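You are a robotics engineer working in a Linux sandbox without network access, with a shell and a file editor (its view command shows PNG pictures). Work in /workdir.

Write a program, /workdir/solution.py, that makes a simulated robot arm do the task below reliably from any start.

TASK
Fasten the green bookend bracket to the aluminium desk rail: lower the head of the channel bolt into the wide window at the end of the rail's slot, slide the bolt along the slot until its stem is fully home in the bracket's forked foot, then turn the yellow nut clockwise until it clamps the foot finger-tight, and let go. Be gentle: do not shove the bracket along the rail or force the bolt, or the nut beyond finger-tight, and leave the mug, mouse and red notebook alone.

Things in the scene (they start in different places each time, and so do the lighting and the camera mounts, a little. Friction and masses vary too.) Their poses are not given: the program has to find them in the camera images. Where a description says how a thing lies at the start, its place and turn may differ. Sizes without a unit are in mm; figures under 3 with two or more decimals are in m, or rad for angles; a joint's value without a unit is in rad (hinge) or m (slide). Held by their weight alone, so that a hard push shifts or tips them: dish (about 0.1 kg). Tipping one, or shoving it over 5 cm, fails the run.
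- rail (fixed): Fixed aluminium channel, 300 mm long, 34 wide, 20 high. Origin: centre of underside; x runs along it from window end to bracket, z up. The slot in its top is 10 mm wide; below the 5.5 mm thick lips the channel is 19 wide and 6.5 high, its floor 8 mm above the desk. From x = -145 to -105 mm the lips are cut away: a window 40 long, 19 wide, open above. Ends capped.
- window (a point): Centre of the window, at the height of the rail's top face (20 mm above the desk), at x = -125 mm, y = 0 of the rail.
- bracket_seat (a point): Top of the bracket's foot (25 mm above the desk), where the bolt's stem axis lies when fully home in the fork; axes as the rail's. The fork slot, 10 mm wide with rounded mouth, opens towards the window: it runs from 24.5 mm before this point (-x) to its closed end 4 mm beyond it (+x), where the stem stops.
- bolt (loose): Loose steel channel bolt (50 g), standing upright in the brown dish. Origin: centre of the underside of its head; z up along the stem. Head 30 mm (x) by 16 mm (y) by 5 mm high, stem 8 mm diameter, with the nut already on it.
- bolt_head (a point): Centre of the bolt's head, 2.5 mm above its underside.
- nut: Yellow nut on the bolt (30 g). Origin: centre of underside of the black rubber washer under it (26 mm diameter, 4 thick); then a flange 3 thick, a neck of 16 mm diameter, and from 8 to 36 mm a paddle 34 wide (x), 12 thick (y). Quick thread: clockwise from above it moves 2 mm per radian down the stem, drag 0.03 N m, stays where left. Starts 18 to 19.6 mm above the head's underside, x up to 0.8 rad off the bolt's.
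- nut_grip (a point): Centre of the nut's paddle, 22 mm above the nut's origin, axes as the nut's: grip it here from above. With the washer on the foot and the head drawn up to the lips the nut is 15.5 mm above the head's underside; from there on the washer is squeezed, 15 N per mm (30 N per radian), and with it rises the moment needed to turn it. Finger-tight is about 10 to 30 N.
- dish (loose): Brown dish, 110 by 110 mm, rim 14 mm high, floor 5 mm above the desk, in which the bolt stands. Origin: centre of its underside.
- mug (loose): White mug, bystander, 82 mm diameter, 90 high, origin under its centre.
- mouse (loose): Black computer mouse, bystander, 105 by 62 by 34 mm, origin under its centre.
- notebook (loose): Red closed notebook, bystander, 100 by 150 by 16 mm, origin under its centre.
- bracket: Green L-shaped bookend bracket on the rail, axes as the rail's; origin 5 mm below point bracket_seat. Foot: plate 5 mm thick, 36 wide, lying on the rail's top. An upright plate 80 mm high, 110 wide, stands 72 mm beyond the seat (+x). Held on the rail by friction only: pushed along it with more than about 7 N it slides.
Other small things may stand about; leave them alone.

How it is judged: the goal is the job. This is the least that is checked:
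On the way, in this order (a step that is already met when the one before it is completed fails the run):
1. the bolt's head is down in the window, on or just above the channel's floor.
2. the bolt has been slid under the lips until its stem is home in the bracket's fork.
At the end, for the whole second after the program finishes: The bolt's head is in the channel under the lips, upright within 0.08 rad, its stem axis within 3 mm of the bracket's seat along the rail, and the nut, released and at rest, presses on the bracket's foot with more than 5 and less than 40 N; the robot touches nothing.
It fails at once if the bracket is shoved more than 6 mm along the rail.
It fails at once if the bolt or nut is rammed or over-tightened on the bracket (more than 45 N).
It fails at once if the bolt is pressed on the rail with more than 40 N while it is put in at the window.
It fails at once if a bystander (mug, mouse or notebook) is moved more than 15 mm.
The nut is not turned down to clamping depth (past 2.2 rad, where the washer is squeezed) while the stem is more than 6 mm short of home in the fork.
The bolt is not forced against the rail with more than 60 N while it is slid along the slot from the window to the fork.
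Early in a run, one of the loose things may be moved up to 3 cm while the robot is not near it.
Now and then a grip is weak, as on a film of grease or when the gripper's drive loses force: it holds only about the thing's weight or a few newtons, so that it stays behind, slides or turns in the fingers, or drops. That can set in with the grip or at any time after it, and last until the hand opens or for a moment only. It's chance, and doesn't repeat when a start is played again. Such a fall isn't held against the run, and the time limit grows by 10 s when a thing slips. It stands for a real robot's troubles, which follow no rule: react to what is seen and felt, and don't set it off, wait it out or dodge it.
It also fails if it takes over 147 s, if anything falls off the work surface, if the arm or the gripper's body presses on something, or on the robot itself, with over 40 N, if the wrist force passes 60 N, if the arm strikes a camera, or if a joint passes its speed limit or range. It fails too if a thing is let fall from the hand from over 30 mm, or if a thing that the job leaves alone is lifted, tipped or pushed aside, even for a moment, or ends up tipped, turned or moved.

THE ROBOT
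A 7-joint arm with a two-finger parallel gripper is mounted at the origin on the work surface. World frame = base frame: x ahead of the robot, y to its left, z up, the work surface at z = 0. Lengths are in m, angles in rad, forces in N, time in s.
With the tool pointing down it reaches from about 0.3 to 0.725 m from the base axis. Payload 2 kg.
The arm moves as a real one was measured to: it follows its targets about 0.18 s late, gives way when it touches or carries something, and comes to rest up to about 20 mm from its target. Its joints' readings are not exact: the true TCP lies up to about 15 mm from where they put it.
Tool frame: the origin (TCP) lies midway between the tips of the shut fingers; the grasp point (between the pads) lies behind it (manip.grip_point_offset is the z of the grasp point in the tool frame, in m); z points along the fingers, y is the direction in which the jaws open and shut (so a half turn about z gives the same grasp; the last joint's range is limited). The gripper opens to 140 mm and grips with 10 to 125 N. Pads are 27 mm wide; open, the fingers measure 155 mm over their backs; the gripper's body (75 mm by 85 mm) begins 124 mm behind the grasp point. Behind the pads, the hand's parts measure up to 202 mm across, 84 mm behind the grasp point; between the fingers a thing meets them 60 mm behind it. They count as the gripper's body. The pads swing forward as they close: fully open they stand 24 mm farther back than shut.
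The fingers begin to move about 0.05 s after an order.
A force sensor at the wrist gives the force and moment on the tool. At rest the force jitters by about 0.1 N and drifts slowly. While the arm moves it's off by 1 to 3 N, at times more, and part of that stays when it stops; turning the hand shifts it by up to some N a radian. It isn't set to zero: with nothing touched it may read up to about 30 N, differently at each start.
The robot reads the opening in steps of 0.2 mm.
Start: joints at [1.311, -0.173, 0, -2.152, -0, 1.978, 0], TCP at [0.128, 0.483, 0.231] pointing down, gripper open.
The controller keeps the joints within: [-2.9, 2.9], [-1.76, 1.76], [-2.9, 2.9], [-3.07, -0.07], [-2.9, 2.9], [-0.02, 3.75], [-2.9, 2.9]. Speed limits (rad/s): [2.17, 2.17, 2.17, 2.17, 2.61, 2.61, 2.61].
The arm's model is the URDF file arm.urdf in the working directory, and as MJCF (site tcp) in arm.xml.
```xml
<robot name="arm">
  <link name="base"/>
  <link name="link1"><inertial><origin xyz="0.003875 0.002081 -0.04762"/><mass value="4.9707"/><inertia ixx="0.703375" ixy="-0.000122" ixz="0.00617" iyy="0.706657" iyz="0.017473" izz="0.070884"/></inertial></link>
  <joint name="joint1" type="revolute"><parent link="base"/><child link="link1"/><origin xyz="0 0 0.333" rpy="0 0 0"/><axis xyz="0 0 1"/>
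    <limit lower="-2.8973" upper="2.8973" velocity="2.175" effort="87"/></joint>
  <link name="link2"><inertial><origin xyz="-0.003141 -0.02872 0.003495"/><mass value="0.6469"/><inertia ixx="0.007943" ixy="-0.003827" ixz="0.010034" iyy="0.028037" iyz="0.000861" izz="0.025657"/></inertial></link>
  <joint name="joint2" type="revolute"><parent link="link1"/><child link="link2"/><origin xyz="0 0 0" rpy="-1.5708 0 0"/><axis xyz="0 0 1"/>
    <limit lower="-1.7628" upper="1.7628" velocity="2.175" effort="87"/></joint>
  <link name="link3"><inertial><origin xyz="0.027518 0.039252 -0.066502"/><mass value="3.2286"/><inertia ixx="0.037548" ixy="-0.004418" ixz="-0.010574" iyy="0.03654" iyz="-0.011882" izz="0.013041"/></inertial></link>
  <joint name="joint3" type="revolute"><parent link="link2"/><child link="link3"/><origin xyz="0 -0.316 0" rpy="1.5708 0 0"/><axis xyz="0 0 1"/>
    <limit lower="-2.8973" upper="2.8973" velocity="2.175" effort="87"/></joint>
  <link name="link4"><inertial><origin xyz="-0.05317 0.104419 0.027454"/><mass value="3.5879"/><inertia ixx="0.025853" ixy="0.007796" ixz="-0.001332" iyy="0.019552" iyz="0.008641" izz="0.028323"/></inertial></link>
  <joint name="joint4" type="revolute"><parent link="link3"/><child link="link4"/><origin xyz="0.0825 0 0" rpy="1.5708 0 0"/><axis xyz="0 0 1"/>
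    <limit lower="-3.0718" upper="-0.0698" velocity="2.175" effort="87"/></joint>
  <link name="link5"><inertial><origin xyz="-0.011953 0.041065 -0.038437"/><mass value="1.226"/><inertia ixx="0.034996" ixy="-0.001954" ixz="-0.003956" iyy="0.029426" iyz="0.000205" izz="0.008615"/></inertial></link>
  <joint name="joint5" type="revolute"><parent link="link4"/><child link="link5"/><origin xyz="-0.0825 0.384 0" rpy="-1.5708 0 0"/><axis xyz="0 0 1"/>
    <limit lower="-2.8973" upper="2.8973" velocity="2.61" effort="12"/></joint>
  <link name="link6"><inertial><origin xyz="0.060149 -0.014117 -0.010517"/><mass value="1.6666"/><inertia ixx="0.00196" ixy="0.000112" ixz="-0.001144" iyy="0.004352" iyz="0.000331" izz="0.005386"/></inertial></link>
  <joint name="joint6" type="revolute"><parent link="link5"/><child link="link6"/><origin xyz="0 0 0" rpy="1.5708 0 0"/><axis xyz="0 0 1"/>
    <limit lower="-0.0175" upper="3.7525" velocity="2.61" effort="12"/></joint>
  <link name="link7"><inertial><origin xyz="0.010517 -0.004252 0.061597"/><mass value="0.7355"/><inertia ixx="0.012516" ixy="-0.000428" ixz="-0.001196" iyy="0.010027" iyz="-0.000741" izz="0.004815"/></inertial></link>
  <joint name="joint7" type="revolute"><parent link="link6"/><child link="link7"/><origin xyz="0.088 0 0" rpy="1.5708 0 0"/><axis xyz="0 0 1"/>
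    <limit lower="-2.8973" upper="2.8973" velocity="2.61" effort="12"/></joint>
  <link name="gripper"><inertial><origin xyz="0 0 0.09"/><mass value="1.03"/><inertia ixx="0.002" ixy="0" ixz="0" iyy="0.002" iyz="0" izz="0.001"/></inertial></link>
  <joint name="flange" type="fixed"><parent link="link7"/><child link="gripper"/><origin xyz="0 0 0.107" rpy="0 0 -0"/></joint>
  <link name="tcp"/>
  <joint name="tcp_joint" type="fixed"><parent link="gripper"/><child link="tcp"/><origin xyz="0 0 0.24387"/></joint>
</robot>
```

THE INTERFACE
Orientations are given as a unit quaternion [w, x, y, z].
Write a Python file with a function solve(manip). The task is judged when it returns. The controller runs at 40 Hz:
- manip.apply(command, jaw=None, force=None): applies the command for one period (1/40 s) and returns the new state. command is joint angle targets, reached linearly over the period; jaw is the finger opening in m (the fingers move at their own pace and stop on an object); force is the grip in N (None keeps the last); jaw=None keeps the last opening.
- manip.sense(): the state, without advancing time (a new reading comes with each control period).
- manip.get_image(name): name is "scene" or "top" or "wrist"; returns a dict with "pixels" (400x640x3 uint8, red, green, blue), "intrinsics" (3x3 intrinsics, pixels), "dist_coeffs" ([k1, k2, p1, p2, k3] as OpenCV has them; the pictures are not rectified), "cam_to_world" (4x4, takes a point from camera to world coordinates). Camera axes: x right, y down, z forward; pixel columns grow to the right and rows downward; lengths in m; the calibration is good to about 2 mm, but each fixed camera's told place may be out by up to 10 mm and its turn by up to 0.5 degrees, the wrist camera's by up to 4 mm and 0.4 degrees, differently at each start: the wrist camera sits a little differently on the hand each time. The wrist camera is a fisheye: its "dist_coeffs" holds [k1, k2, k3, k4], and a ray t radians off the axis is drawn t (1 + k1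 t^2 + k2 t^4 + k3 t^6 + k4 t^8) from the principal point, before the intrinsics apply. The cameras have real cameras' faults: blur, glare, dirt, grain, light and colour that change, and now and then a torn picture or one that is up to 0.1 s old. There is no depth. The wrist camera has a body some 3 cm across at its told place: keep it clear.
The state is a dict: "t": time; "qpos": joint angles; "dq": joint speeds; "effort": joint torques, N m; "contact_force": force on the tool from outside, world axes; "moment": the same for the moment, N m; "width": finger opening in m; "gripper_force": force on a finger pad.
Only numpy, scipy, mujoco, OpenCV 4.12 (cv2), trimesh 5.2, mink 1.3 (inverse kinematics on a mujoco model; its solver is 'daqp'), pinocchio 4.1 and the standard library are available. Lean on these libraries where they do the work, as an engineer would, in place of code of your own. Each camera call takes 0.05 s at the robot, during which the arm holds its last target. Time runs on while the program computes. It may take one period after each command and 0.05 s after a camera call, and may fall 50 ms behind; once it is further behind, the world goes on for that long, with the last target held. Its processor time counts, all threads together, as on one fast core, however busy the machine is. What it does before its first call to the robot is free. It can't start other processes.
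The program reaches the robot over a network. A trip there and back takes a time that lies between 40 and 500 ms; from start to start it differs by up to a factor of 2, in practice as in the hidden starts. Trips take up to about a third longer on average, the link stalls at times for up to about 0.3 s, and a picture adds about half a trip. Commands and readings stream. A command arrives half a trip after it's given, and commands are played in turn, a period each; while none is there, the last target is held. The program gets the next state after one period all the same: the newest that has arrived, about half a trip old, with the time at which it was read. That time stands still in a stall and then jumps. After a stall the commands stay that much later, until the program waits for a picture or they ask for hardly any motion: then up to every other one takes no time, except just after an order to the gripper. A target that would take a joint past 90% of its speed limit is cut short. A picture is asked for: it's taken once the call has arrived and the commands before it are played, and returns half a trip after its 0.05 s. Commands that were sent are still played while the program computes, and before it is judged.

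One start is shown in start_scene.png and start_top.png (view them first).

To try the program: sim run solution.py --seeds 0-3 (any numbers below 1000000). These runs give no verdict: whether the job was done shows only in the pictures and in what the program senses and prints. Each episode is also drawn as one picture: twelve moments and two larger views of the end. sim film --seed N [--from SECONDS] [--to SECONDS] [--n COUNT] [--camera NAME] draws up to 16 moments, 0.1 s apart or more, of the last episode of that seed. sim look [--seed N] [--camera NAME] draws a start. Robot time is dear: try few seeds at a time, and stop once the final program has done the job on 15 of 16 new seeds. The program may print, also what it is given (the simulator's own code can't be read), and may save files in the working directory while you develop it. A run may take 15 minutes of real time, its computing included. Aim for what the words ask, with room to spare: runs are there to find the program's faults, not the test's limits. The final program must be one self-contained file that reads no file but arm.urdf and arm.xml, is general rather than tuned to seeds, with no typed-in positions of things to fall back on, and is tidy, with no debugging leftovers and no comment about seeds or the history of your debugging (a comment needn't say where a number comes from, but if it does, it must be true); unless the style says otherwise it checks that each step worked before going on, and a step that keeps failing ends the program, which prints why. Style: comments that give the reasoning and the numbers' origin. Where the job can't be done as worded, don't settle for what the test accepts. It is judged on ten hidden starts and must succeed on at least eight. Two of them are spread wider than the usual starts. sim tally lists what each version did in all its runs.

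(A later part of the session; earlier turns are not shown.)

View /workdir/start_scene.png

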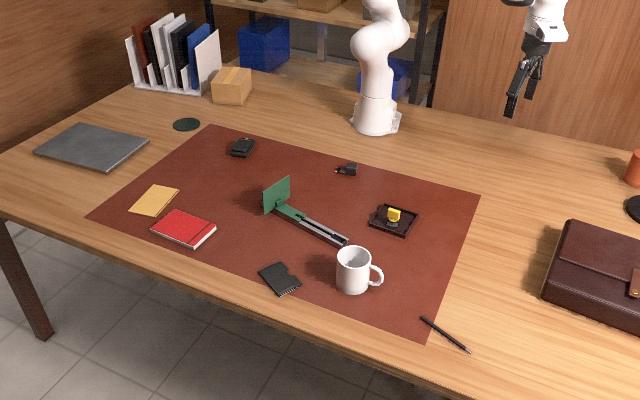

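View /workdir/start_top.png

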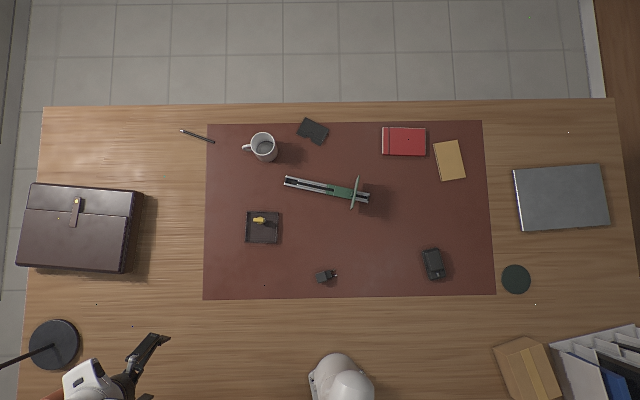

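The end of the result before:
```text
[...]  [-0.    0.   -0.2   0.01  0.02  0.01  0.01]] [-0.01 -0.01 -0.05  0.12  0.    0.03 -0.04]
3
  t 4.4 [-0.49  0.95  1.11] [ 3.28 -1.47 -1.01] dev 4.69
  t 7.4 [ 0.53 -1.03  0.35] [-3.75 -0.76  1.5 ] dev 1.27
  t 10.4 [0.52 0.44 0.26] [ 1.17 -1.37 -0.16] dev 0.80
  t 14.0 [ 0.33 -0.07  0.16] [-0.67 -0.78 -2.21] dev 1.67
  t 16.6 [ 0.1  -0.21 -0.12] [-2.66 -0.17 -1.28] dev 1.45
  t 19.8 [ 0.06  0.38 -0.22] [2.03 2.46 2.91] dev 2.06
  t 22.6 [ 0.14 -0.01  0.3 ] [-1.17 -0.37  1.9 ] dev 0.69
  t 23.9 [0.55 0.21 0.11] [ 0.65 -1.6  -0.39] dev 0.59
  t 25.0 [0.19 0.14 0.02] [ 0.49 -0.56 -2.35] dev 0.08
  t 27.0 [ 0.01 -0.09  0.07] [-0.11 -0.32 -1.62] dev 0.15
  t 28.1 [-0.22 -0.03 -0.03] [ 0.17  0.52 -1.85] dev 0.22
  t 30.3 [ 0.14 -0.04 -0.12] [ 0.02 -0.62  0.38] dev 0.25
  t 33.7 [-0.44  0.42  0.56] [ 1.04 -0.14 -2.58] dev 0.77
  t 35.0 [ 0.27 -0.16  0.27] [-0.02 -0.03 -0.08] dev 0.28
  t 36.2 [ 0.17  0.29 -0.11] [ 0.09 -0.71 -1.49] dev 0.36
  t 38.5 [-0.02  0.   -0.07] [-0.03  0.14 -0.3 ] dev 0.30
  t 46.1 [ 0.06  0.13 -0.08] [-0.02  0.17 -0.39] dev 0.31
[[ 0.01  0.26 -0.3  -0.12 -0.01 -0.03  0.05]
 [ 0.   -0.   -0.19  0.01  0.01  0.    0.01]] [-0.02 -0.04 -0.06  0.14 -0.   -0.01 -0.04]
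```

```bash
cd /workdir && cat > dev/parts/c_vision.py <<'EOF'

# ------------------------------------------------------------------------------------------------
# Shapes, all from the task's description
# ------------------------------------------------------------------------------------------------

RAIL_TOP, FOOT_TOP, CHANNEL_FLOOR = 20 * MM, 25 * MM, 8 * MM
WINDOW_X = -125 * MM
FORK_LENGTH = 24.5 * MM
PITCH = 2 * MM  # per rad
NUT_START_HEIGHT = 19.6 * MM  # above the head's underside, when nut and head are in line


def box(xs, ys, zs):
    return np.array(list(itertools.product(xs, ys, zs))) * MM


def cylinder(radius, zs):
    angles = np.arange(20) * np.pi / 10
    return np.array([(radius * np.cos(a), radius * np.sin(a), z) for a in angles for z in zs]) * MM


YELLOW_PARTS = [box((-17, 17), (-6, 6), (8, 36)), cylinder(13, (4, 7)), cylinder(8, (7, 8))]
NUT_PARTS = YELLOW_PARTS + [cylinder(13, (0, 4))]
HEAD = box((-15, 15), (-8, 8), (0, 5))


def head_in_nut(twist):
    """Pose of the bolt when the nut has been turned clockwise by twist from in line with it."""
    return shift(z=PITCH * max(twist, 0) - NUT_START_HEIGHT) @ turn(twist)


def finger_parts(width):
    """Convex parts, in the tool frame, that generously cover the fingers in the wrist picture."""
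    y = width / 2 / MM
    pad = box((-14, 14), (y, y + 8.5), (-70, 0.5))
    knuckle = box((-16, 16), (y, y + 27), (-75, -42))
    links = np.vstack([box((-20, 20), (y, y + 40), (-62,)), box((-22, 22), (5, 75), (-135,))])
    return [part * [1, side, 1] for part in (pad, knuckle, links) for side in (-1, 1)]


# An edge sample is a row: point, direction along the edge, direction out of the part, and the
# mix of red, green and blue in which the part is brighter than what lies beyond the edge.
BRIGHT, GREEN, NOT_RED, YELLOW = (0, 1, 0), (-1, 1, 0), (-1, 0, 0), (0.5, 0.5, -1)


def flat_edges(corners, z, colour, step):
    """Samples of a level outline (mm, the part lying to its left) and of its mirror image in y."""
    rows = []
    for a, b in itertools.pairwise(np.array(corners, float)):
        length = np.linalg.norm(b - a)
        dx, dy = (b - a) / length
        count = max(1, int(length / step))
        for u in (np.arange(count) + 0.75) / (count + 0.5):
            x, y = (a + u * (b - a)) * MM
            rows += [[x, side * y, z, dx, side * dy, 0, dy, -side * dx, 0, *colour]
                     for side in (1, -1)]
    return np.array(rows)


def rail_edges(seat):
    end = min(seat - FORK_LENGTH, 0) / MM - 6
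    return np.vstack([flat_edges([(-150, -17), (end, -17)], RAIL_TOP, BRIGHT, 5),
                      flat_edges([(end, -5), (-105, -5)], RAIL_TOP, BRIGHT, 5),
                      flat_edges([(-105, -5), (-105, -9.5)], RAIL_TOP, BRIGHT, 1.1),
                      flat_edges([(-105, -9.5), (-145, -9.5)], RAIL_TOP, BRIGHT, 3),
                      flat_edges([(-150, -9.5), (-150, -17)], RAIL_TOP, BRIGHT, 1.5)])


# The prongs end in half rounds as wide as they are, 13 mm.
PRONG_TIP = [(-18 - 6.5 * np.cos(a), -11.5 - 6.5 * np.sin(a)) for a in np.linspace(-0.8, 0.8, 7)]
BRACKET_EDGES = np.vstack([flat_edges([(4, 0), (4, -4.5)], FOOT_TOP, BRIGHT, 1.1),
                           flat_edges([(4, -5), (-18, -5)], FOOT_TOP, BRIGHT, 4),
                           flat_edges(PRONG_TIP, FOOT_TOP, NOT_RED, 5),
                           flat_edges([(-18, -18), (40, -18)], FOOT_TOP, GREEN, 6)])


# ------------------------------------------------------------------------------------------------
# Vision
# ------------------------------------------------------------------------------------------------

def yellowness(rgb):
    """High on the nut; near or below zero on wood, mat, bracket and anything grey."""
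    red, green, blue = np.moveaxis(rgb, -1, 0)
    return np.minimum(red, green) - blue - np.abs(red - green)


def greenness(rgb):
    red, green, blue = np.moveaxis(rgb, -1, 0)
    return green - np.maximum(red, (red + blue) / 2)


class View:
    """One picture and its camera. Poses named `seen` are those of a thing in the camera's frame."""

    def __init__(self, arm, name):
        image = arm.picture(name)
        self.rgb = cv2.GaussianBlur(image["pixels"].astype(np.float32), (0, 0), 0.8)
        self.matrix = np.array(image["intrinsics"], float)
        self.distortion = np.array(image["dist_coeffs"], float)
        self.lens = cv2.fisheye if name == "wrist" else cv2
        self.told = np.array(image["cam_to_world"], float)
        self.q, self.width = arm.q, arm.state["width"]
        self.mount = inv(arm.forward(self.q)) @ self.told

    def project(self, seen, points):
        """Wrist camera only."""
        points = transform(seen, points)
        flat = points[:, :2] / np.maximum(points[:, 2:], 0.02)
        return cv2.fisheye.distortPoints(flat[None], self.matrix, self.distortion)[0]

    def point_at(self, camera, pixel, z):
        """Where the ray through a pixel is at height z."""
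        flat = self.lens.undistortPoints(np.array([[pixel]], float), self.matrix, self.distortion)
        ray = camera[:3, :3] @ np.append(flat, 1)
        return camera[:3, 3] + ray * (z - camera[2, 3]) / ray[2]

    def plan(self, seen, xs, ys, step):
        """The plane z = 0 of a frame as a map: columns run along x, rows along y."""
        to_ray = seen[:3, [0, 1, 3]] @ [[step, 0, xs[0]], [0, step, ys[0]], [0, 0, 1]]
        size = [round((high - low) / step) + 1 for low, high in (xs, ys)]
        maps = self.lens.initUndistortRectifyMap(self.matrix, self.distortion, np.eye(3),
                                                 inv(to_ray), size, cv2.CV_32FC1)
        return cv2.remap(self.rgb, *maps, cv2.INTER_LINEAR, borderMode=cv2.BORDER_REPLICATE)

    def silhouette(self, seen, parts, margin=0):
        mask = np.zeros(self.rgb.shape[:2], np.uint8)
        for part in parts:
            hull = cv2.convexHull(np.round(self.project(seen, part) * 8).astype(np.int32))
            cv2.fillConvexPoly(mask, hull, 1, shift=3)
        return cv2.dilate(mask, None, iterations=margin) if margin else mask

    def clear(self, pixels, hidden):
        """Which of the points lie in the picture and off the mask `hidden`."""
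        u, v = np.round(pixels).astype(int).T
        rows, columns = hidden.shape
        inside = (u > 3) & (u < columns - 4) & (v > 3) & (v < rows - 4)
        return inside & (hidden[v.clip(0, rows - 1), u.clip(0, columns - 1)] == 0)

    def outline(self, seen, parts, colour, step=1.5 * MM):
        """Edge samples of the joint outline of convex parts."""
        hulls = [cv2.convexHull(self.project(seen, part).astype(np.float32), returnPoints=False)
                 for part in parts]
        rows = []
        for k, (part, hull) in enumerate(zip(parts, hulls)):
            corners, samples = part[hull.ravel()], []
            for a, b in zip(corners, np.roll(corners, -1, axis=0)):
                length = np.linalg.norm(b - a)
                # Corners are rounded, and edges that point at the camera are seen short.
                seen_length = np.linalg.norm(np.cross(seen[:3, :3] @ (b - a), seen[:3, 3]))
                count = max(1, int(seen_length / np.linalg.norm(seen[:3, 3]) / step) - 1)
                for u in (np.arange(count) + 1) / (count + 1):
                    point = a + u * (b - a)
                    samples.append([*point, *(b - a) / length, *(point - part.mean(0)), *colour])
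            samples = np.array(samples)
            others = self.silhouette(seen, parts[:k] + parts[k + 1:], margin=1)
            rows.append(samples[self.clear(self.project(seen, samples[:, :3]), others)])
        return np.vstack(rows)

    def normals(self, seen, edges):
        """Where the edge samples should appear, and their outward normals in the picture."""
        points = edges[:, :3]
        pixels, along, out = np.split(self.project(seen, np.vstack(
            [points, points + MM * edges[:, 3:6], points + 0.01 * edges[:, 6:9]])), 3)
        normals = (along - pixels)[:, ::-1] * [1, -1]
        normals *= np.sign(np.sum(normals * (out - pixels), axis=1, keepdims=True))
        return pixels, normals / (np.linalg.norm(normals, axis=1, keepdims=True) + 1e-9)

    def sample(self, pixels):
        u, v = np.moveaxis(pixels.astype(np.float32), -1, 0)
        return cv2.remap(self.rgb, u, v, cv2.INTER_CUBIC, borderMode=cv2.BORDER_REPLICATE)

    def find_edges(self, seen, edges, radius):
        """The steepest fall within `radius` pixels of each sample: place, normal, whether found."""
        pixels, normals = self.normals(seen, edges)
        steps = np.arange(-radius - 1, radius + 1.25, 0.5)
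        line = pixels[:, None] + steps[:, None] * normals[:, None]
        aside = normals[:, None, ::-1] * [1, -1]
        rgb = sum(self.sample(line + k * aside) for k in (-1, 0, 1)) / 3
        profile = np.einsum("nsc,nc->ns", rgb, edges[:, 9:])
        fall = profile[:, :-2] - profile[:, 2:]
        best = fall[:, 1:-1].argmax(1)
        before, peak, after = (fall[np.arange(len(best)), best + k] for k in range(3))
        found = (peak >= np.maximum(before, after)) & (peak > max(3, 0.2 * np.median(peak)))
        offsets = steps[best + 2] + 0.25 * (before - after) / np.minimum(before - 2 * peak + after, -1e-3)
        return pixels + offsets[:, None] * normals, normals, found


def match_rail(view, camera, anchor, yaws, xs, ys):
    """Search about the frame `anchor` for the window end of the rail: (likeness, rail's pose).

    xs and ys bound the window's place in the anchor's frame, turned by each of the yaws.
    """
    step = 2 * MM
    x, y = np.meshgrid(np.arange(-40, 91, 2.0), np.abs(np.arange(-28, 29, 2.0)))
    hollow = (y < 5) & (x > -20) | (y < 9.5) & (np.abs(x) < 20)
    template = np.where((y < 17) & (x > -25), np.where(hollow, -0.2, 1), 0).astype(np.float32)
    template = cv2.GaussianBlur(template, (0, 0), 0.8)
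    best = (-1, None)
    for yaw in yaws:
        frame = anchor @ turn(yaw)
        plan = view.plan(inv(camera) @ frame @ shift(z=RAIL_TOP), np.add(xs, (-0.04, 0.09)),
                         np.add(ys, (-0.028, 0.028)), step)
        scores = cv2.matchTemplate(plan[..., 1] + plan[..., 2], template, cv2.TM_CCOEFF_NORMED)
        _, score, _, (column, row) = cv2.minMaxLoc(scores)
        if score > best[0]:
            best = score, frame @ shift(xs[0] + column * step - WINDOW_X, ys[0] + row * step)
    return best


def match_seat(view, camera, rail):
    """The seat's x on the rail, from where the bright lips give way to the green prongs."""
    first = WINDOW_X + 40 * MM
    plan = view.plan(inv(camera) @ rail @ shift(z=FOOT_TOP), (first, 0.12), (-0.014, 0.014), MM)
    green = greenness(plan)[np.r_[0:7, 22:29]].mean(0)
    rise = np.correlate(green, np.repeat([-1.0, 1.0], 25), "valid")
    return first + (rise.argmax() + 24) * MM + FORK_LENGTH


def peaks(score, count, spacing):
    """Columns and rows of the highest peaks of a map."""
    score = score.copy()
    for _ in range(count):
        peak = cv2.minMaxLoc(score)[3]
        cv2.circle(score, peak, spacing, float(score.min()), -1)
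        yield peak


class Overview:
    """Rough places, to a centimetre or two, from a fixed camera."""

    XS, YS, STEP = (0.15, 0.85), (-0.6, 0.6), 3 * MM  # the part of the desk that can be reached

    def __init__(self, view):
        self.view = view
        self.plan = view.plan(inv(view.told) @ shift(z=0.04), self.XS, self.YS, self.STEP)

    def place(self, peak):
        return np.array([self.XS[0], self.YS[0]]) + self.STEP * np.array(peak)

    def rail(self):
        """Tries every direction about the greenest spots: (likeness, rail's pose, seat's x)."""
        view, green = self.view, cv2.GaussianBlur(greenness(self.plan), (0, 0), 5)
        score, rail = max((match_rail(view, view.told, shift(*self.place(peak)),
                                      np.arange(0, 2 * np.pi, 0.07), (-0.32, -0.1), (-0.03, 0.03))
                           for peak in peaks(green, 2, 30)), key=lambda match: match[0])
        score, rail = match_rail(view, view.told, rail @ shift(WINDOW_X),
                                 np.arange(-0.08, 0.09, 0.02), (-0.01, 0.01), (-0.01, 0.01))
        return score, rail, match_seat(view, view.told, rail)

    def nuts(self):
        """Small yellow spots, the likeliest first. The top-hat drops anything over 40 mm wide."""
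        yellow = cv2.GaussianBlur(np.maximum(yellowness(self.plan), 0), (0, 0), 1.2)
        spots = cv2.morphologyEx(yellow, cv2.MORPH_TOPHAT, np.ones((13, 13), np.uint8))
        return [self.place(peak) for peak in peaks(spots, 3, 25)]


class Scene:
    """Iterated extended Kalman filter on edges in the wrist pictures.

    Seeing the fixed rail from several sides separates the camera's mount and the joints' offsets
    from the places of the things, so the estimates share one frame with the TCP that Arm steers.
    """

    MOUNT, JOINTS, RAIL, SEAT, NUT = slice(0, 6), slice(6, 13), slice(13, 16), 16, slice(17, 23)
    # Drawn afresh for each picture: a wobble of the camera, and the pixels by which blur and
    # glare swell the rail, the bracket and the nut.
    WOBBLE, SWELL = slice(23, 29), {"rail": 29, "bracket": 30, "nut": 31}
    PER_PICTURE = [0.15 * MM] * 3 + [4e-4] * 3 + [0.4] * 3
    EDGE_NOISE = 0.6  # pixels; several times the scatter, as neighbouring samples err alike

    def __init__(self, arm):
        self.arm = arm
        self.x = np.zeros(32)
        self.P = np.eye(32)
        # The mount is out by up to 4 mm and 0.007 rad; 15 mm at the TCP is some 0.01 rad a joint.
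        self.restart(self.MOUNT, 0, [2.3 * MM] * 3 + [0.004] * 3)
        self.restart(self.JOINTS, 0, 0.01)
        self.nut_guess = np.eye(4)  # in the tool frame while it is held, else in the world
        self.held = False
        self.twist = 0.4

    def restart(self, index, mean, sigma):
        self.x[index] = mean
        self.P[index, :] = self.P[:, index] = 0
        diagonal = np.arange(len(self.x))[index]
        self.P[diagonal, diagonal] = np.square(sigma)

    def loosen(self, index, sigma):
        diagonal = np.arange(len(self.x))[index]
        self.P[diagonal, diagonal] += np.square(sigma)

    def guess_rail(self, rail, seat):
        self.restart(self.RAIL, [*rail[:2, 3], yaw_of(rail)], [0.02, 0.02, 0.1])
        self.restart(self.SEAT, seat, 0.01)

    def guess_nut(self, nut, sigma, held=False):
        self.nut_guess, self.held = nut, held
        self.restart(self.NUT, 0, sigma)

    def rail(self, x=None):
        x, y, yaw = (self.x if x is None else x)[self.RAIL]
        return pose((x, y, 0), (0, 0, yaw))

    @property
    def seat(self):
        return self.x[self.SEAT]

    def nut(self, x=None):
        """The nut's pose: in the tool frame while it is held, else in the world."""
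        return self.nut_guess @ pose(*np.split((self.x if x is None else x)[self.NUT], 2))

    def frames(self, view, x=None):
        """The poses of the camera in the world and of everything else in the camera's frame."""
        x = self.x if x is None else x
        mount = view.mount @ pose(*np.split(x[self.MOUNT] + x[self.WOBBLE], 2))
        camera = self.arm.forward(view.q + x[self.JOINTS]) @ mount
        world, tool = inv(camera), inv(mount)
        rail = world @ self.rail(x)
        return {"camera": camera, "tool": tool, "rail": rail, "bracket": rail @ shift(x[self.SEAT]),
                "nut": (tool if self.held else world) @ self.nut(x)}

    def visible_edges(self, view, frames, name):
        seen = frames[name]
        hidden = view.silhouette(frames["tool"], finger_parts(view.width), margin=2)
        if name == "nut":
            edges = view.outline(seen, YELLOW_PARTS, YELLOW)
        else:
            edges = rail_edges(self.seat) if name == "rail" else BRACKET_EDGES
            # Where the wall under an edge faces the camera, its foot could be taken for the edge.
            sight = inv(seen)[:3, 3] - edges[:, :3]
            edges = edges[np.sum(edges[:, 6:9] * sight, axis=1) < 0.08 * sight[:, 2]]
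            bolt = NUT_PARTS + [transform(head_in_nut(self.twist), HEAD)]
            hidden |= view.silhouette(frames["nut"], bolt, margin=4)
        return edges[view.clear(view.project(seen, edges[:, :3]), hidden)]

    def misses(self, view, x, matches):
        """Distance in pixels from each edge found to where the state x puts it."""
        frames = self.frames(view, x)
        return np.concatenate([
            np.sum((view.project(frames[name], points) - pixels) * normals, axis=1)
            + x[self.SWELL[name]] for name, points, pixels, normals in matches])

    def fit(self, view, names, radii=(5, 3, 2), enough=0.6):
        """Fold in the edges of the named things. Returns the share of them that fit.

        The estimate is left as it was if that share is not enough, as in a torn picture.
        """
        self.restart(slice(self.WOBBLE.start, None), 0, self.PER_PICTURE)
        x, prior = self.x.copy(), inv(self.P)
        for radius in radii:
            frames, matches, total = self.frames(view, x), [], 0
            for name in names:
                edges = self.visible_edges(view, frames, name)
                if len(edges):
                    pixels, normals, found = view.find_edges(frames[name], edges, radius)
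                    total += len(edges)
                    if found.any():
                        matches.append((name, edges[found, :3], pixels[found], normals[found]))
            if total < 12 or not matches:
                return 0.0
            base = self.misses(view, x, matches)
            J = np.column_stack([self.misses(view, x + dx, matches) - base
                                 for dx in 1e-6 * np.eye(len(x))]) / 1e-6
            step = np.zeros(len(x))
            for scale in radius * np.array([1, 0.5, 0.3, 0.3]):  # Cauchy weights, ever stricter
                weights = 1 / (1 + ((base + J @ step) / scale) ** 2) / self.EDGE_NOISE ** 2
                information = prior + J.T * weights @ J
                step = -np.linalg.solve(information, J.T @ (weights * base) + prior @ (x - self.x))
            x += step
        share = np.sum(np.abs(base + J @ step) < 1.0) / total
        if share >= enough:
            self.x, self.P = x, inv(information)
            self.arm.offsets = x[self.JOINTS].copy()
        return share

    def find_rail(self, view):
        """First sight of the rail from the wrist, up to 4 cm from where it is expected."""
        camera = self.frames(view)["camera"]
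        _, rail = match_rail(view, camera, self.rail() @ shift(WINDOW_X),
                             np.arange(-0.1, 0.11, 0.02), (-0.04, 0.04), (-0.04, 0.04))
        self.guess_rail(rail, match_seat(view, camera, rail))
        return self.fit(view, ("rail", "bracket"), radii=(6, 4, 3, 2))

    def yellow_blob(self, view, near, reach):
        """Mask of the yellowest patch within `reach` of the place `near`, if of the nut's size."""
        frames = self.frames(view)
        region = view.silhouette(inv(frames["camera"]) @ shift(*near), [cylinder(reach / MM, (0, 50))])
        fingers = view.silhouette(frames["tool"], finger_parts(view.width), margin=2)
        yellow = cv2.GaussianBlur(yellowness(view.rgb), (0, 0), 1.0) * (1 - fingers)
        _, peak, _, (u, v) = cv2.minMaxLoc(cv2.blur(yellow, (7, 7)) * region)
        labels = cv2.connectedComponents((yellow > 0.35 * peak).astype(np.uint8))[1]
        blob = (labels == labels[v, u]).astype(np.uint8)
        distance = np.linalg.norm(view.point_at(frames["camera"], (u, v), 0.03) - frames["camera"][:3, 3])
        area = blob.sum() * (distance / view.matrix[0, 0] / MM) ** 2
        return blob if peak > 15 and 250 < area < 1900 else None

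    def match_nut(self, view, blob, candidates):
        """Slide each candidate pose of the nut under the blob: (best overlap, its pose)."""
        frames = self.frames(view)
        camera, best = frames["camera"], (0, None)
        free = 1 - view.silhouette(frames["tool"], finger_parts(view.width), margin=2)

        def centre(mask, z):
            moments = cv2.moments(mask, binaryImage=True)
            return view.point_at(camera, np.array([moments["m10"], moments["m01"]]) / max(moments["m00"], 1), z)

        for nut in candidates:
            middle = transform(nut, np.array([0, 0, 18 * MM]))
            target = centre(blob, middle[2])
            nut = shift(*target - middle) @ nut
            nut = shift(*target - centre(view.silhouette(inv(camera) @ nut, YELLOW_PARTS) & free, middle[2])) @ nut
            mask = view.silhouette(inv(camera) @ nut, YELLOW_PARTS) & free
            overlap = cv2.countNonZero(mask & blob) / cv2.countNonZero(mask | blob)
            if overlap > best[0]:
                best = overlap, nut
        return best

    def head_evidence(self, view, twists):
        """For each twist, how strongly the picture shows the edges of the head under the nut.

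        Steel may look lighter or darker than the ground, so each straight edge counts with the
        size of its mean step in colour; grain averages out along it.
        """
        frames = self.frames(view)
        hidden = (view.silhouette(frames["nut"], NUT_PARTS + [cylinder(4, (-15, 0))], margin=3)
                  | view.silhouette(frames["tool"], finger_parts(view.width), margin=2))
        corners = [(-15, -8), (15, -8), (15, 8), (-15, 8), (-15, -8)]
        sides = [flat_edges(ends, 5 * MM, BRIGHT, 1)[::2] for ends in itertools.pairwise(corners)]
        evidence = np.zeros(len(twists))
        for k, twist in enumerate(twists):
            seen = frames["nut"] @ head_in_nut(twist)
            eye = inv(seen)[:3, 3]
            feet = [side - 5 * MM * np.eye(12)[2] for side in sides if side[0, 6:9] @ eye > 0.3 * eye[2]]
            lines = sides + feet
            pixels, normals = view.normals(seen, np.vstack(lines))
            inner, outer = view.sample(np.array([pixels - normals, pixels + normals]))
            steps = (inner - outer) * view.clear(pixels, hidden)[:, None]
            starts = np.cumsum([0] + [len(line) for line in lines[:-1]])
            evidence[k] = np.linalg.norm(np.add.reduceat(steps, starts), axis=1).sum()
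        return evidence

EOF
cat > dev/parts/d_job.py <<'EOF'

class Job:
    OPENING = 45 * MM
    GRIP_HEIGHT = 13 * MM
    def __init__(self, arm):
        self.arm, self.scene = arm, Scene(arm)
    def say(self,*a): print('%.1f'%self.arm.state['t'],*a)
    def look(self,names,**k):
        v=View(self.arm,'wrist');s=self.scene.fit(v,names,**k);self.say('look',names,round(s,2));return v
    def head(self):
        H=inv(self.scene.rail())@self.arm.tcp@self.scene.nut()@head_in_nut(self.scene.twist);return np.r_[H[:3,3]/MM,wrap(yaw_of(H),np.pi),tilt_of(H)]
    def run(self):
        arm,sc=self.arm,self.scene
        np.set_printoptions(precision=3,suppress=True,linewidth=160)
        arm.jaw,arm.grip_force=self.OPENING,60
        arm.tick()
        ov=Overview(View(arm,'top'));score,rail,seat=ov.rail();nuts=ov.nuts();self.say(score,rail[:2,3],yaw_of(rail),seat,nuts)
        sc.guess_rail(rail,seat)
        for k,a in enumerate((np.pi,np.pi/2,0)):
            mid=sc.rail()@shift((sc.seat+WINDOW_X)/2,0,0.16)
            arm.move(mid@turn(a)@shift(0.03)@DOWN)
            if k==0: self.say(sc.find_rail(View(arm,'wrist')))
            else: self.look(('rail','bracket'),radii=(12,6,3,2))
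            self.say(sc.x[:17]*1e3)
        arm.move(shift(*nuts[0],0.14)@turn(np.arctan2(nuts[0][1],nuts[0][0]))@DOWN)
        v=View(arm,'wrist');blob=sc.yellow_blob(v,nuts[0],0.08)
        ol,nut=sc.match_nut(v,blob,[shift(z=0.0238)@turn(a) for a in np.arange(0,np.pi,np.pi/16)])
        sc.guess_nut(nut,[.01,.01,.002,.002,.002,.2]);self.say(ol,sc.fit(v,('nut',)),sc.nut()[:3,3],yaw_of(sc.nut()))
        flip=turn(np.pi*round((bearing_of(nut)-yaw_of(nut))/np.pi))
        tw=np.arange(-1.5,1.5,.02);ev=[]
        for t in (.6,-.6):
            arm.move(sc.nut()@flip@shift(z=.015)@turn(.4)@DOWN@pose(rotvec=(t,0,0))@shift(z=-.1))
            v=self.look(('nut',),radii=(10,5,3,2));ev.append(sc.head_evidence(v,tw));self.say(sc.nut()[:3,3],yaw_of(sc.nut()),'twist',tw[ev[-1].argmax()])
        sc.twist=tw[np.sum(ev,0).argmax()]
        G=lambda:sc.nut()@flip@shift(z=self.GRIP_HEIGHT)@DOWN
        arm.move(shift(z=.035)@G(),.15);self.look(('nut',));self.say(sc.nut()[:3,3],yaw_of(sc.nut()),sc.twist)
        self.say('miss',arm.place(G()))
        self.look(('nut',))
        arm.free=False;arm.jaw=0;arm.hold(.6);arm.settle();self.say('width',arm.state['width'],arm.state['gripper_force'],arm.mean('contact_force'))
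        n=inv(arm.tcp)@sc.nut()@flip;self.say('in hand',n[:3,3]*1e3)
        sc.guess_nut(shift(n[0,3],0,n[2,3])@DOWN,[1*MM,.4*MM,.7*MM,.004,.01,.004],held=True)
        self.look(('nut',));self.say(sc.x[sc.NUT]*1e3)
        arm.push=np.array([0,0,.8]);arm.move(shift(z=.035)@arm.tcp,.06);arm.free=True
        sc.loosen(sc.NUT,[.5*MM,.1*MM,1*MM,.002,.01,.002]);self.look(('nut',));self.say(sc.x[sc.NUT]*1e3)
        def at(x,z,y=0,yaw=0):return sc.rail()@shift(x,y,z)@turn(np.pi+yaw)@inv(sc.nut()@head_in_nut(sc.twist))
        arm.move(at(WINDOW_X,.036),.15);self.look(('nut','rail'));self.say(self.head())
        self.say(arm.place(at(WINDOW_X,.024)));self.look(('nut','rail'));self.say(self.head(),sc.x[sc.NUT]*1e3)
        arm.hold(.2);f0=arm.mean('contact_force',8);F=lambda:sc.rail()[:3,:3].T@(arm.mean('contact_force')-f0)
        arm.free=False
        self.say(arm.move(at(WINDOW_X,.004),.015,lambda:F()[2]>5));arm.settle();self.say('in',self.head(),F())
        arm.push=np.array([0,0,-1.]);self.look(('nut','rail'));self.say(self.head())
        if self.head()[2]>12:return
        z=self.head()[2]*MM
        self.say(arm.move(at(sc.seat-.035,z),.025,lambda:F()[0]<-6));self.look(('nut','rail','bracket'));self.say('slid',self.head(),F(),sc.seat)
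        self.say(arm.move(at(sc.seat-.006,z),.015,lambda:F()[0]<-4.5));self.say('near',self.head(),F())
        self.say(arm.move(at(sc.seat+.007,z),.007,lambda:F()[0]<-4.5));arm.settle();self.say('home',self.head(),F(),sc.seat)
        arm.push=sc.rail()[:3,:3]@[1,0,-1.]
        self.look(('nut','rail','bracket'));self.say(self.head(),sc.seat)
        nut0=inv(sc.rail())@arm.tcp@sc.nut();c0=wrap(np.pi-yaw_of(nut0));self.say('c0',c0)
        def turned(c):
            return sc.rail()@shift(nut0[0,3],nut0[1,3],max(nut0[2,3]-PITCH*(c-c0),nut0[2,3]-.001-(.0026-PITCH*sc.twist)))@turn(np.pi-c)@inv(sc.nut())
        arm.follow([turned(c) for c in np.linspace(c0,1.8,8)[1:]],(1.8-c0)/.7);arm.settle();self.say(self.head(),F(),arm.mean('moment'))
        arm.follow([turned(c) for c in np.linspace(1.8,2.8,6)[1:]],4);arm.settle();self.say(self.head(),F(),arm.mean('moment'),arm.state['width'])
        arm.push=np.zeros(3);n=arm.tcp@sc.nut();arm.jaw=self.OPENING;arm.hold(.8);arm.settle();self.say(F(),arm.mean('moment'))
        sc.guess_nut(n,[.003,.003,.002,.005,.005,.1]);arm.move(shift(z=.05)@arm.tcp,.08);arm.free=True
        self.look(('nut','rail','bracket'));n=inv(sc.rail())@sc.nut();self.say(n[:3,3]*1e3,wrap(np.pi-yaw_of(n)),sc.seat)
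        self.say(arm.drag.T,arm.slack,arm.trip,sc.x[:17]*1e3)

def solve(manip):
    arm=Arm();arm.connect(manip);Job(arm).run()
EOF
cat > dev/parts/z_rec.py <<'EOF'

import pickle as _pk, traceback as _tb, os as _os, time as _tm
_solve=solve
_fit=Scene.fit
_R=dict(log=[],ims=[],fits=[])
def _fit2(self,view,names,*a,**k):
    pre=(self.x.copy(),self.P.copy())
    s=_fit(self,view,names,*a,**k)
    _R['fits'].append(dict(i=len(_R['ims'])-1,names=names,share=s,x=self.x.copy(),P=self.P.copy(),pre=pre,guess=self.nut_guess.copy(),held=self.held,twist=self.twist));return s
Scene.fit=_fit2
class _Rec:
    def __init__(s,m):s.m=m
    def sense(s):return s.m.sense()
    def apply(s,c,jaw=None,force=None):
        st=s.m.apply(c,jaw=jaw,force=force);_R['log'].append((np.array(c),st));return st
    def get_image(s,n):
        im=s.m.get_image(n);_R['ims'].append((n,im,s.m.sense()));return im
def solve(manip):
    try:_solve(_Rec(manip))
    except Exception:print(_tb.format_exc())
    finally:
        fn='dev/rec/%d_%d.pkl'%(_tm.time()%1e6,_os.getpid());_pk.dump((_R['log'],_R['ims'],_R['fits']),open(fn,'wb'));print('saved',fn)
EOF
mkdir -p dev/rec; cat > dev/build.sh <<'EOF'
cd /workdir; cat dev/parts/[a-d]_*.py > solution.py; cat solution.py dev/parts/z_rec.py > dev/run.py
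EOF
sh dev/build.sh
cat > dev/t_top.py <<'EOF'
exec(open('solution.py').read())
import pickle,time
np.set_printoptions(precision=3,suppress=True,linewidth=160)
log,ims=pickle.load(open('dev/p1.pkl','rb'))
class A(Arm):
    def picture(s,n):s.states=[s.cur[1]];return s.cur[0]
a=A();V={}
for t,n,im,s in ims:a.cur=(im,s);V[t if n=='wrist' else n]=View(a,n)
for n in('scene','top'):
    t0=time.process_time();o=Overview(V[n]);sc_,rail,seat=o.rail();print(sc_,rail[:2,3],yaw_of(rail),seat,o.nuts(),time.process_time()-t0)
sc=Scene(a);sc.guess_rail(rail,seat);t0=time.process_time();print(sc.find_rail(V['rail+']),time.process_time()-t0)
for k in('rail0','rail-','turn'):t0=time.process_time();print(sc.fit(V[k],('rail','bracket'),(12,6,3,2)),sc.x[:17]*1e3,time.process_time()-t0)
t0=time.process_time();b=sc.yellow_blob(V['nut120'],o.nuts()[0],.08);ol,n=sc.match_nut(V['nut120'],b,[shift(z=0.0238)@turn(a) for a in np.arange(0,np.pi,np.pi/16)]);print(ol,time.process_time()-t0)
sc.guess_nut(n,[.01,.01,.002,.002,.002,.2]);tw=np.arange(-1.5,1.5,.02);out=[]
for k in('nut120','nut80','nut80r','raillow','rail+','rail0'):
    v=V[k];t0=time.process_time();print(k,sc.fit(v,('nut',)),sc.nut()[:3,3]*1e3,yaw_of(sc.nut()),sc.x[31],tw[sc.head_evidence(v,tw).argmax()],time.process_time()-t0)
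    f=sc.frames(v);im=cv2.resize(v.rgb[...,::-1].astype(np.uint8),None,fx=1,fy=1)
    c=cv2.findContours(v.silhouette(f['tool'],finger_parts(v.width)),cv2.RETR_LIST,cv2.CHAIN_APPROX_NONE)[0];cv2.drawContours(im,c,-1,(255,255,0))
    for nm in('rail','bracket','nut'):
        e=sc.visible_edges(v,f,nm)
        if len(e):
            for p in v.project(f[nm],e[:,:3]):im[round(p[1]),round(p[0])]=(255,0,255)
    out.append(im)
cv2.imwrite('m.png',np.vstack([np.hstack(out[:3]),np.hstack(out[3:])]))
EOF
python3 dev/t_top.py
```

View /workdir/m.png

```text
0.6645205020904541 [0.658 0.005] -1.2731853071795858 -0.010499999999999989 [array([0.522, 0.216]), array([ 0.819, -0.327]), array([ 0.633, -0.072])] 0.42472590500000007
0.9165496230125427 [0.626 0.034] -1.3131853071795858 0.013500000000000005 [array([0.486, 0.222]), array([ 0.753, -0.345]), array([ 0.636, -0.369])] 0.4781090940000001
0.9929078014184397 0.17028752599999963
1.0 [    1.169    -1.245    -0.592     2.645     3.318     0.534     0.09      4.421     1.27     -4.622     3.576    -6.871    -0.137   632.697    15.653
 -1307.152    15.878] 0.10318938599999994
1.0 [    1.393    -1.163    -0.282     3.143     3.405     0.463    -0.388     4.95      2.826    -4.312     9.545    -4.629    -0.506   632.816    18.814
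 -1309.408    15.84 ] 0.09620002399999983
1.0 [    1.163    -1.377    -0.573     2.42      4.017     0.648    -0.578     4.768     2.303    -5.097    17.07     -4.661    -0.802   631.589    21.06
 -1313.685    15.886] 0.10757155499999982
0.7922606924643585 0.09863741300000006
nut120 0.975609756097561 [494.924 208.444  23.53 ] 0.3299571489136983 -0.3073365516787776 0.6600000000000019 0.2006343669999997
nut80 0.8913043478260869 [495.864 208.204  22.867] 0.3328814550093965 -0.34492615816824074 0.6400000000000019 0.1995364949999998
nut80r 0.9411764705882353 [495.637 208.319  22.475] 0.3409130700431306 -0.37837964283411046 0.6600000000000019 0.19132594500000044
raillow 1.0 [498.279 208.483  23.179] 0.3435869902061284 -0.2702442975693058 0.6000000000000019 0.19854303500000015
rail+ 0.0 [498.279 208.483  23.179] 0.3435869902061284 0.0 1.2400000000000024 0.11820283900000028
rail0 1.0 [498.13  208.041  23.267] 0.3446069434914951 -0.16567801922617692 0.740000000000002 0.18951489699999957
```

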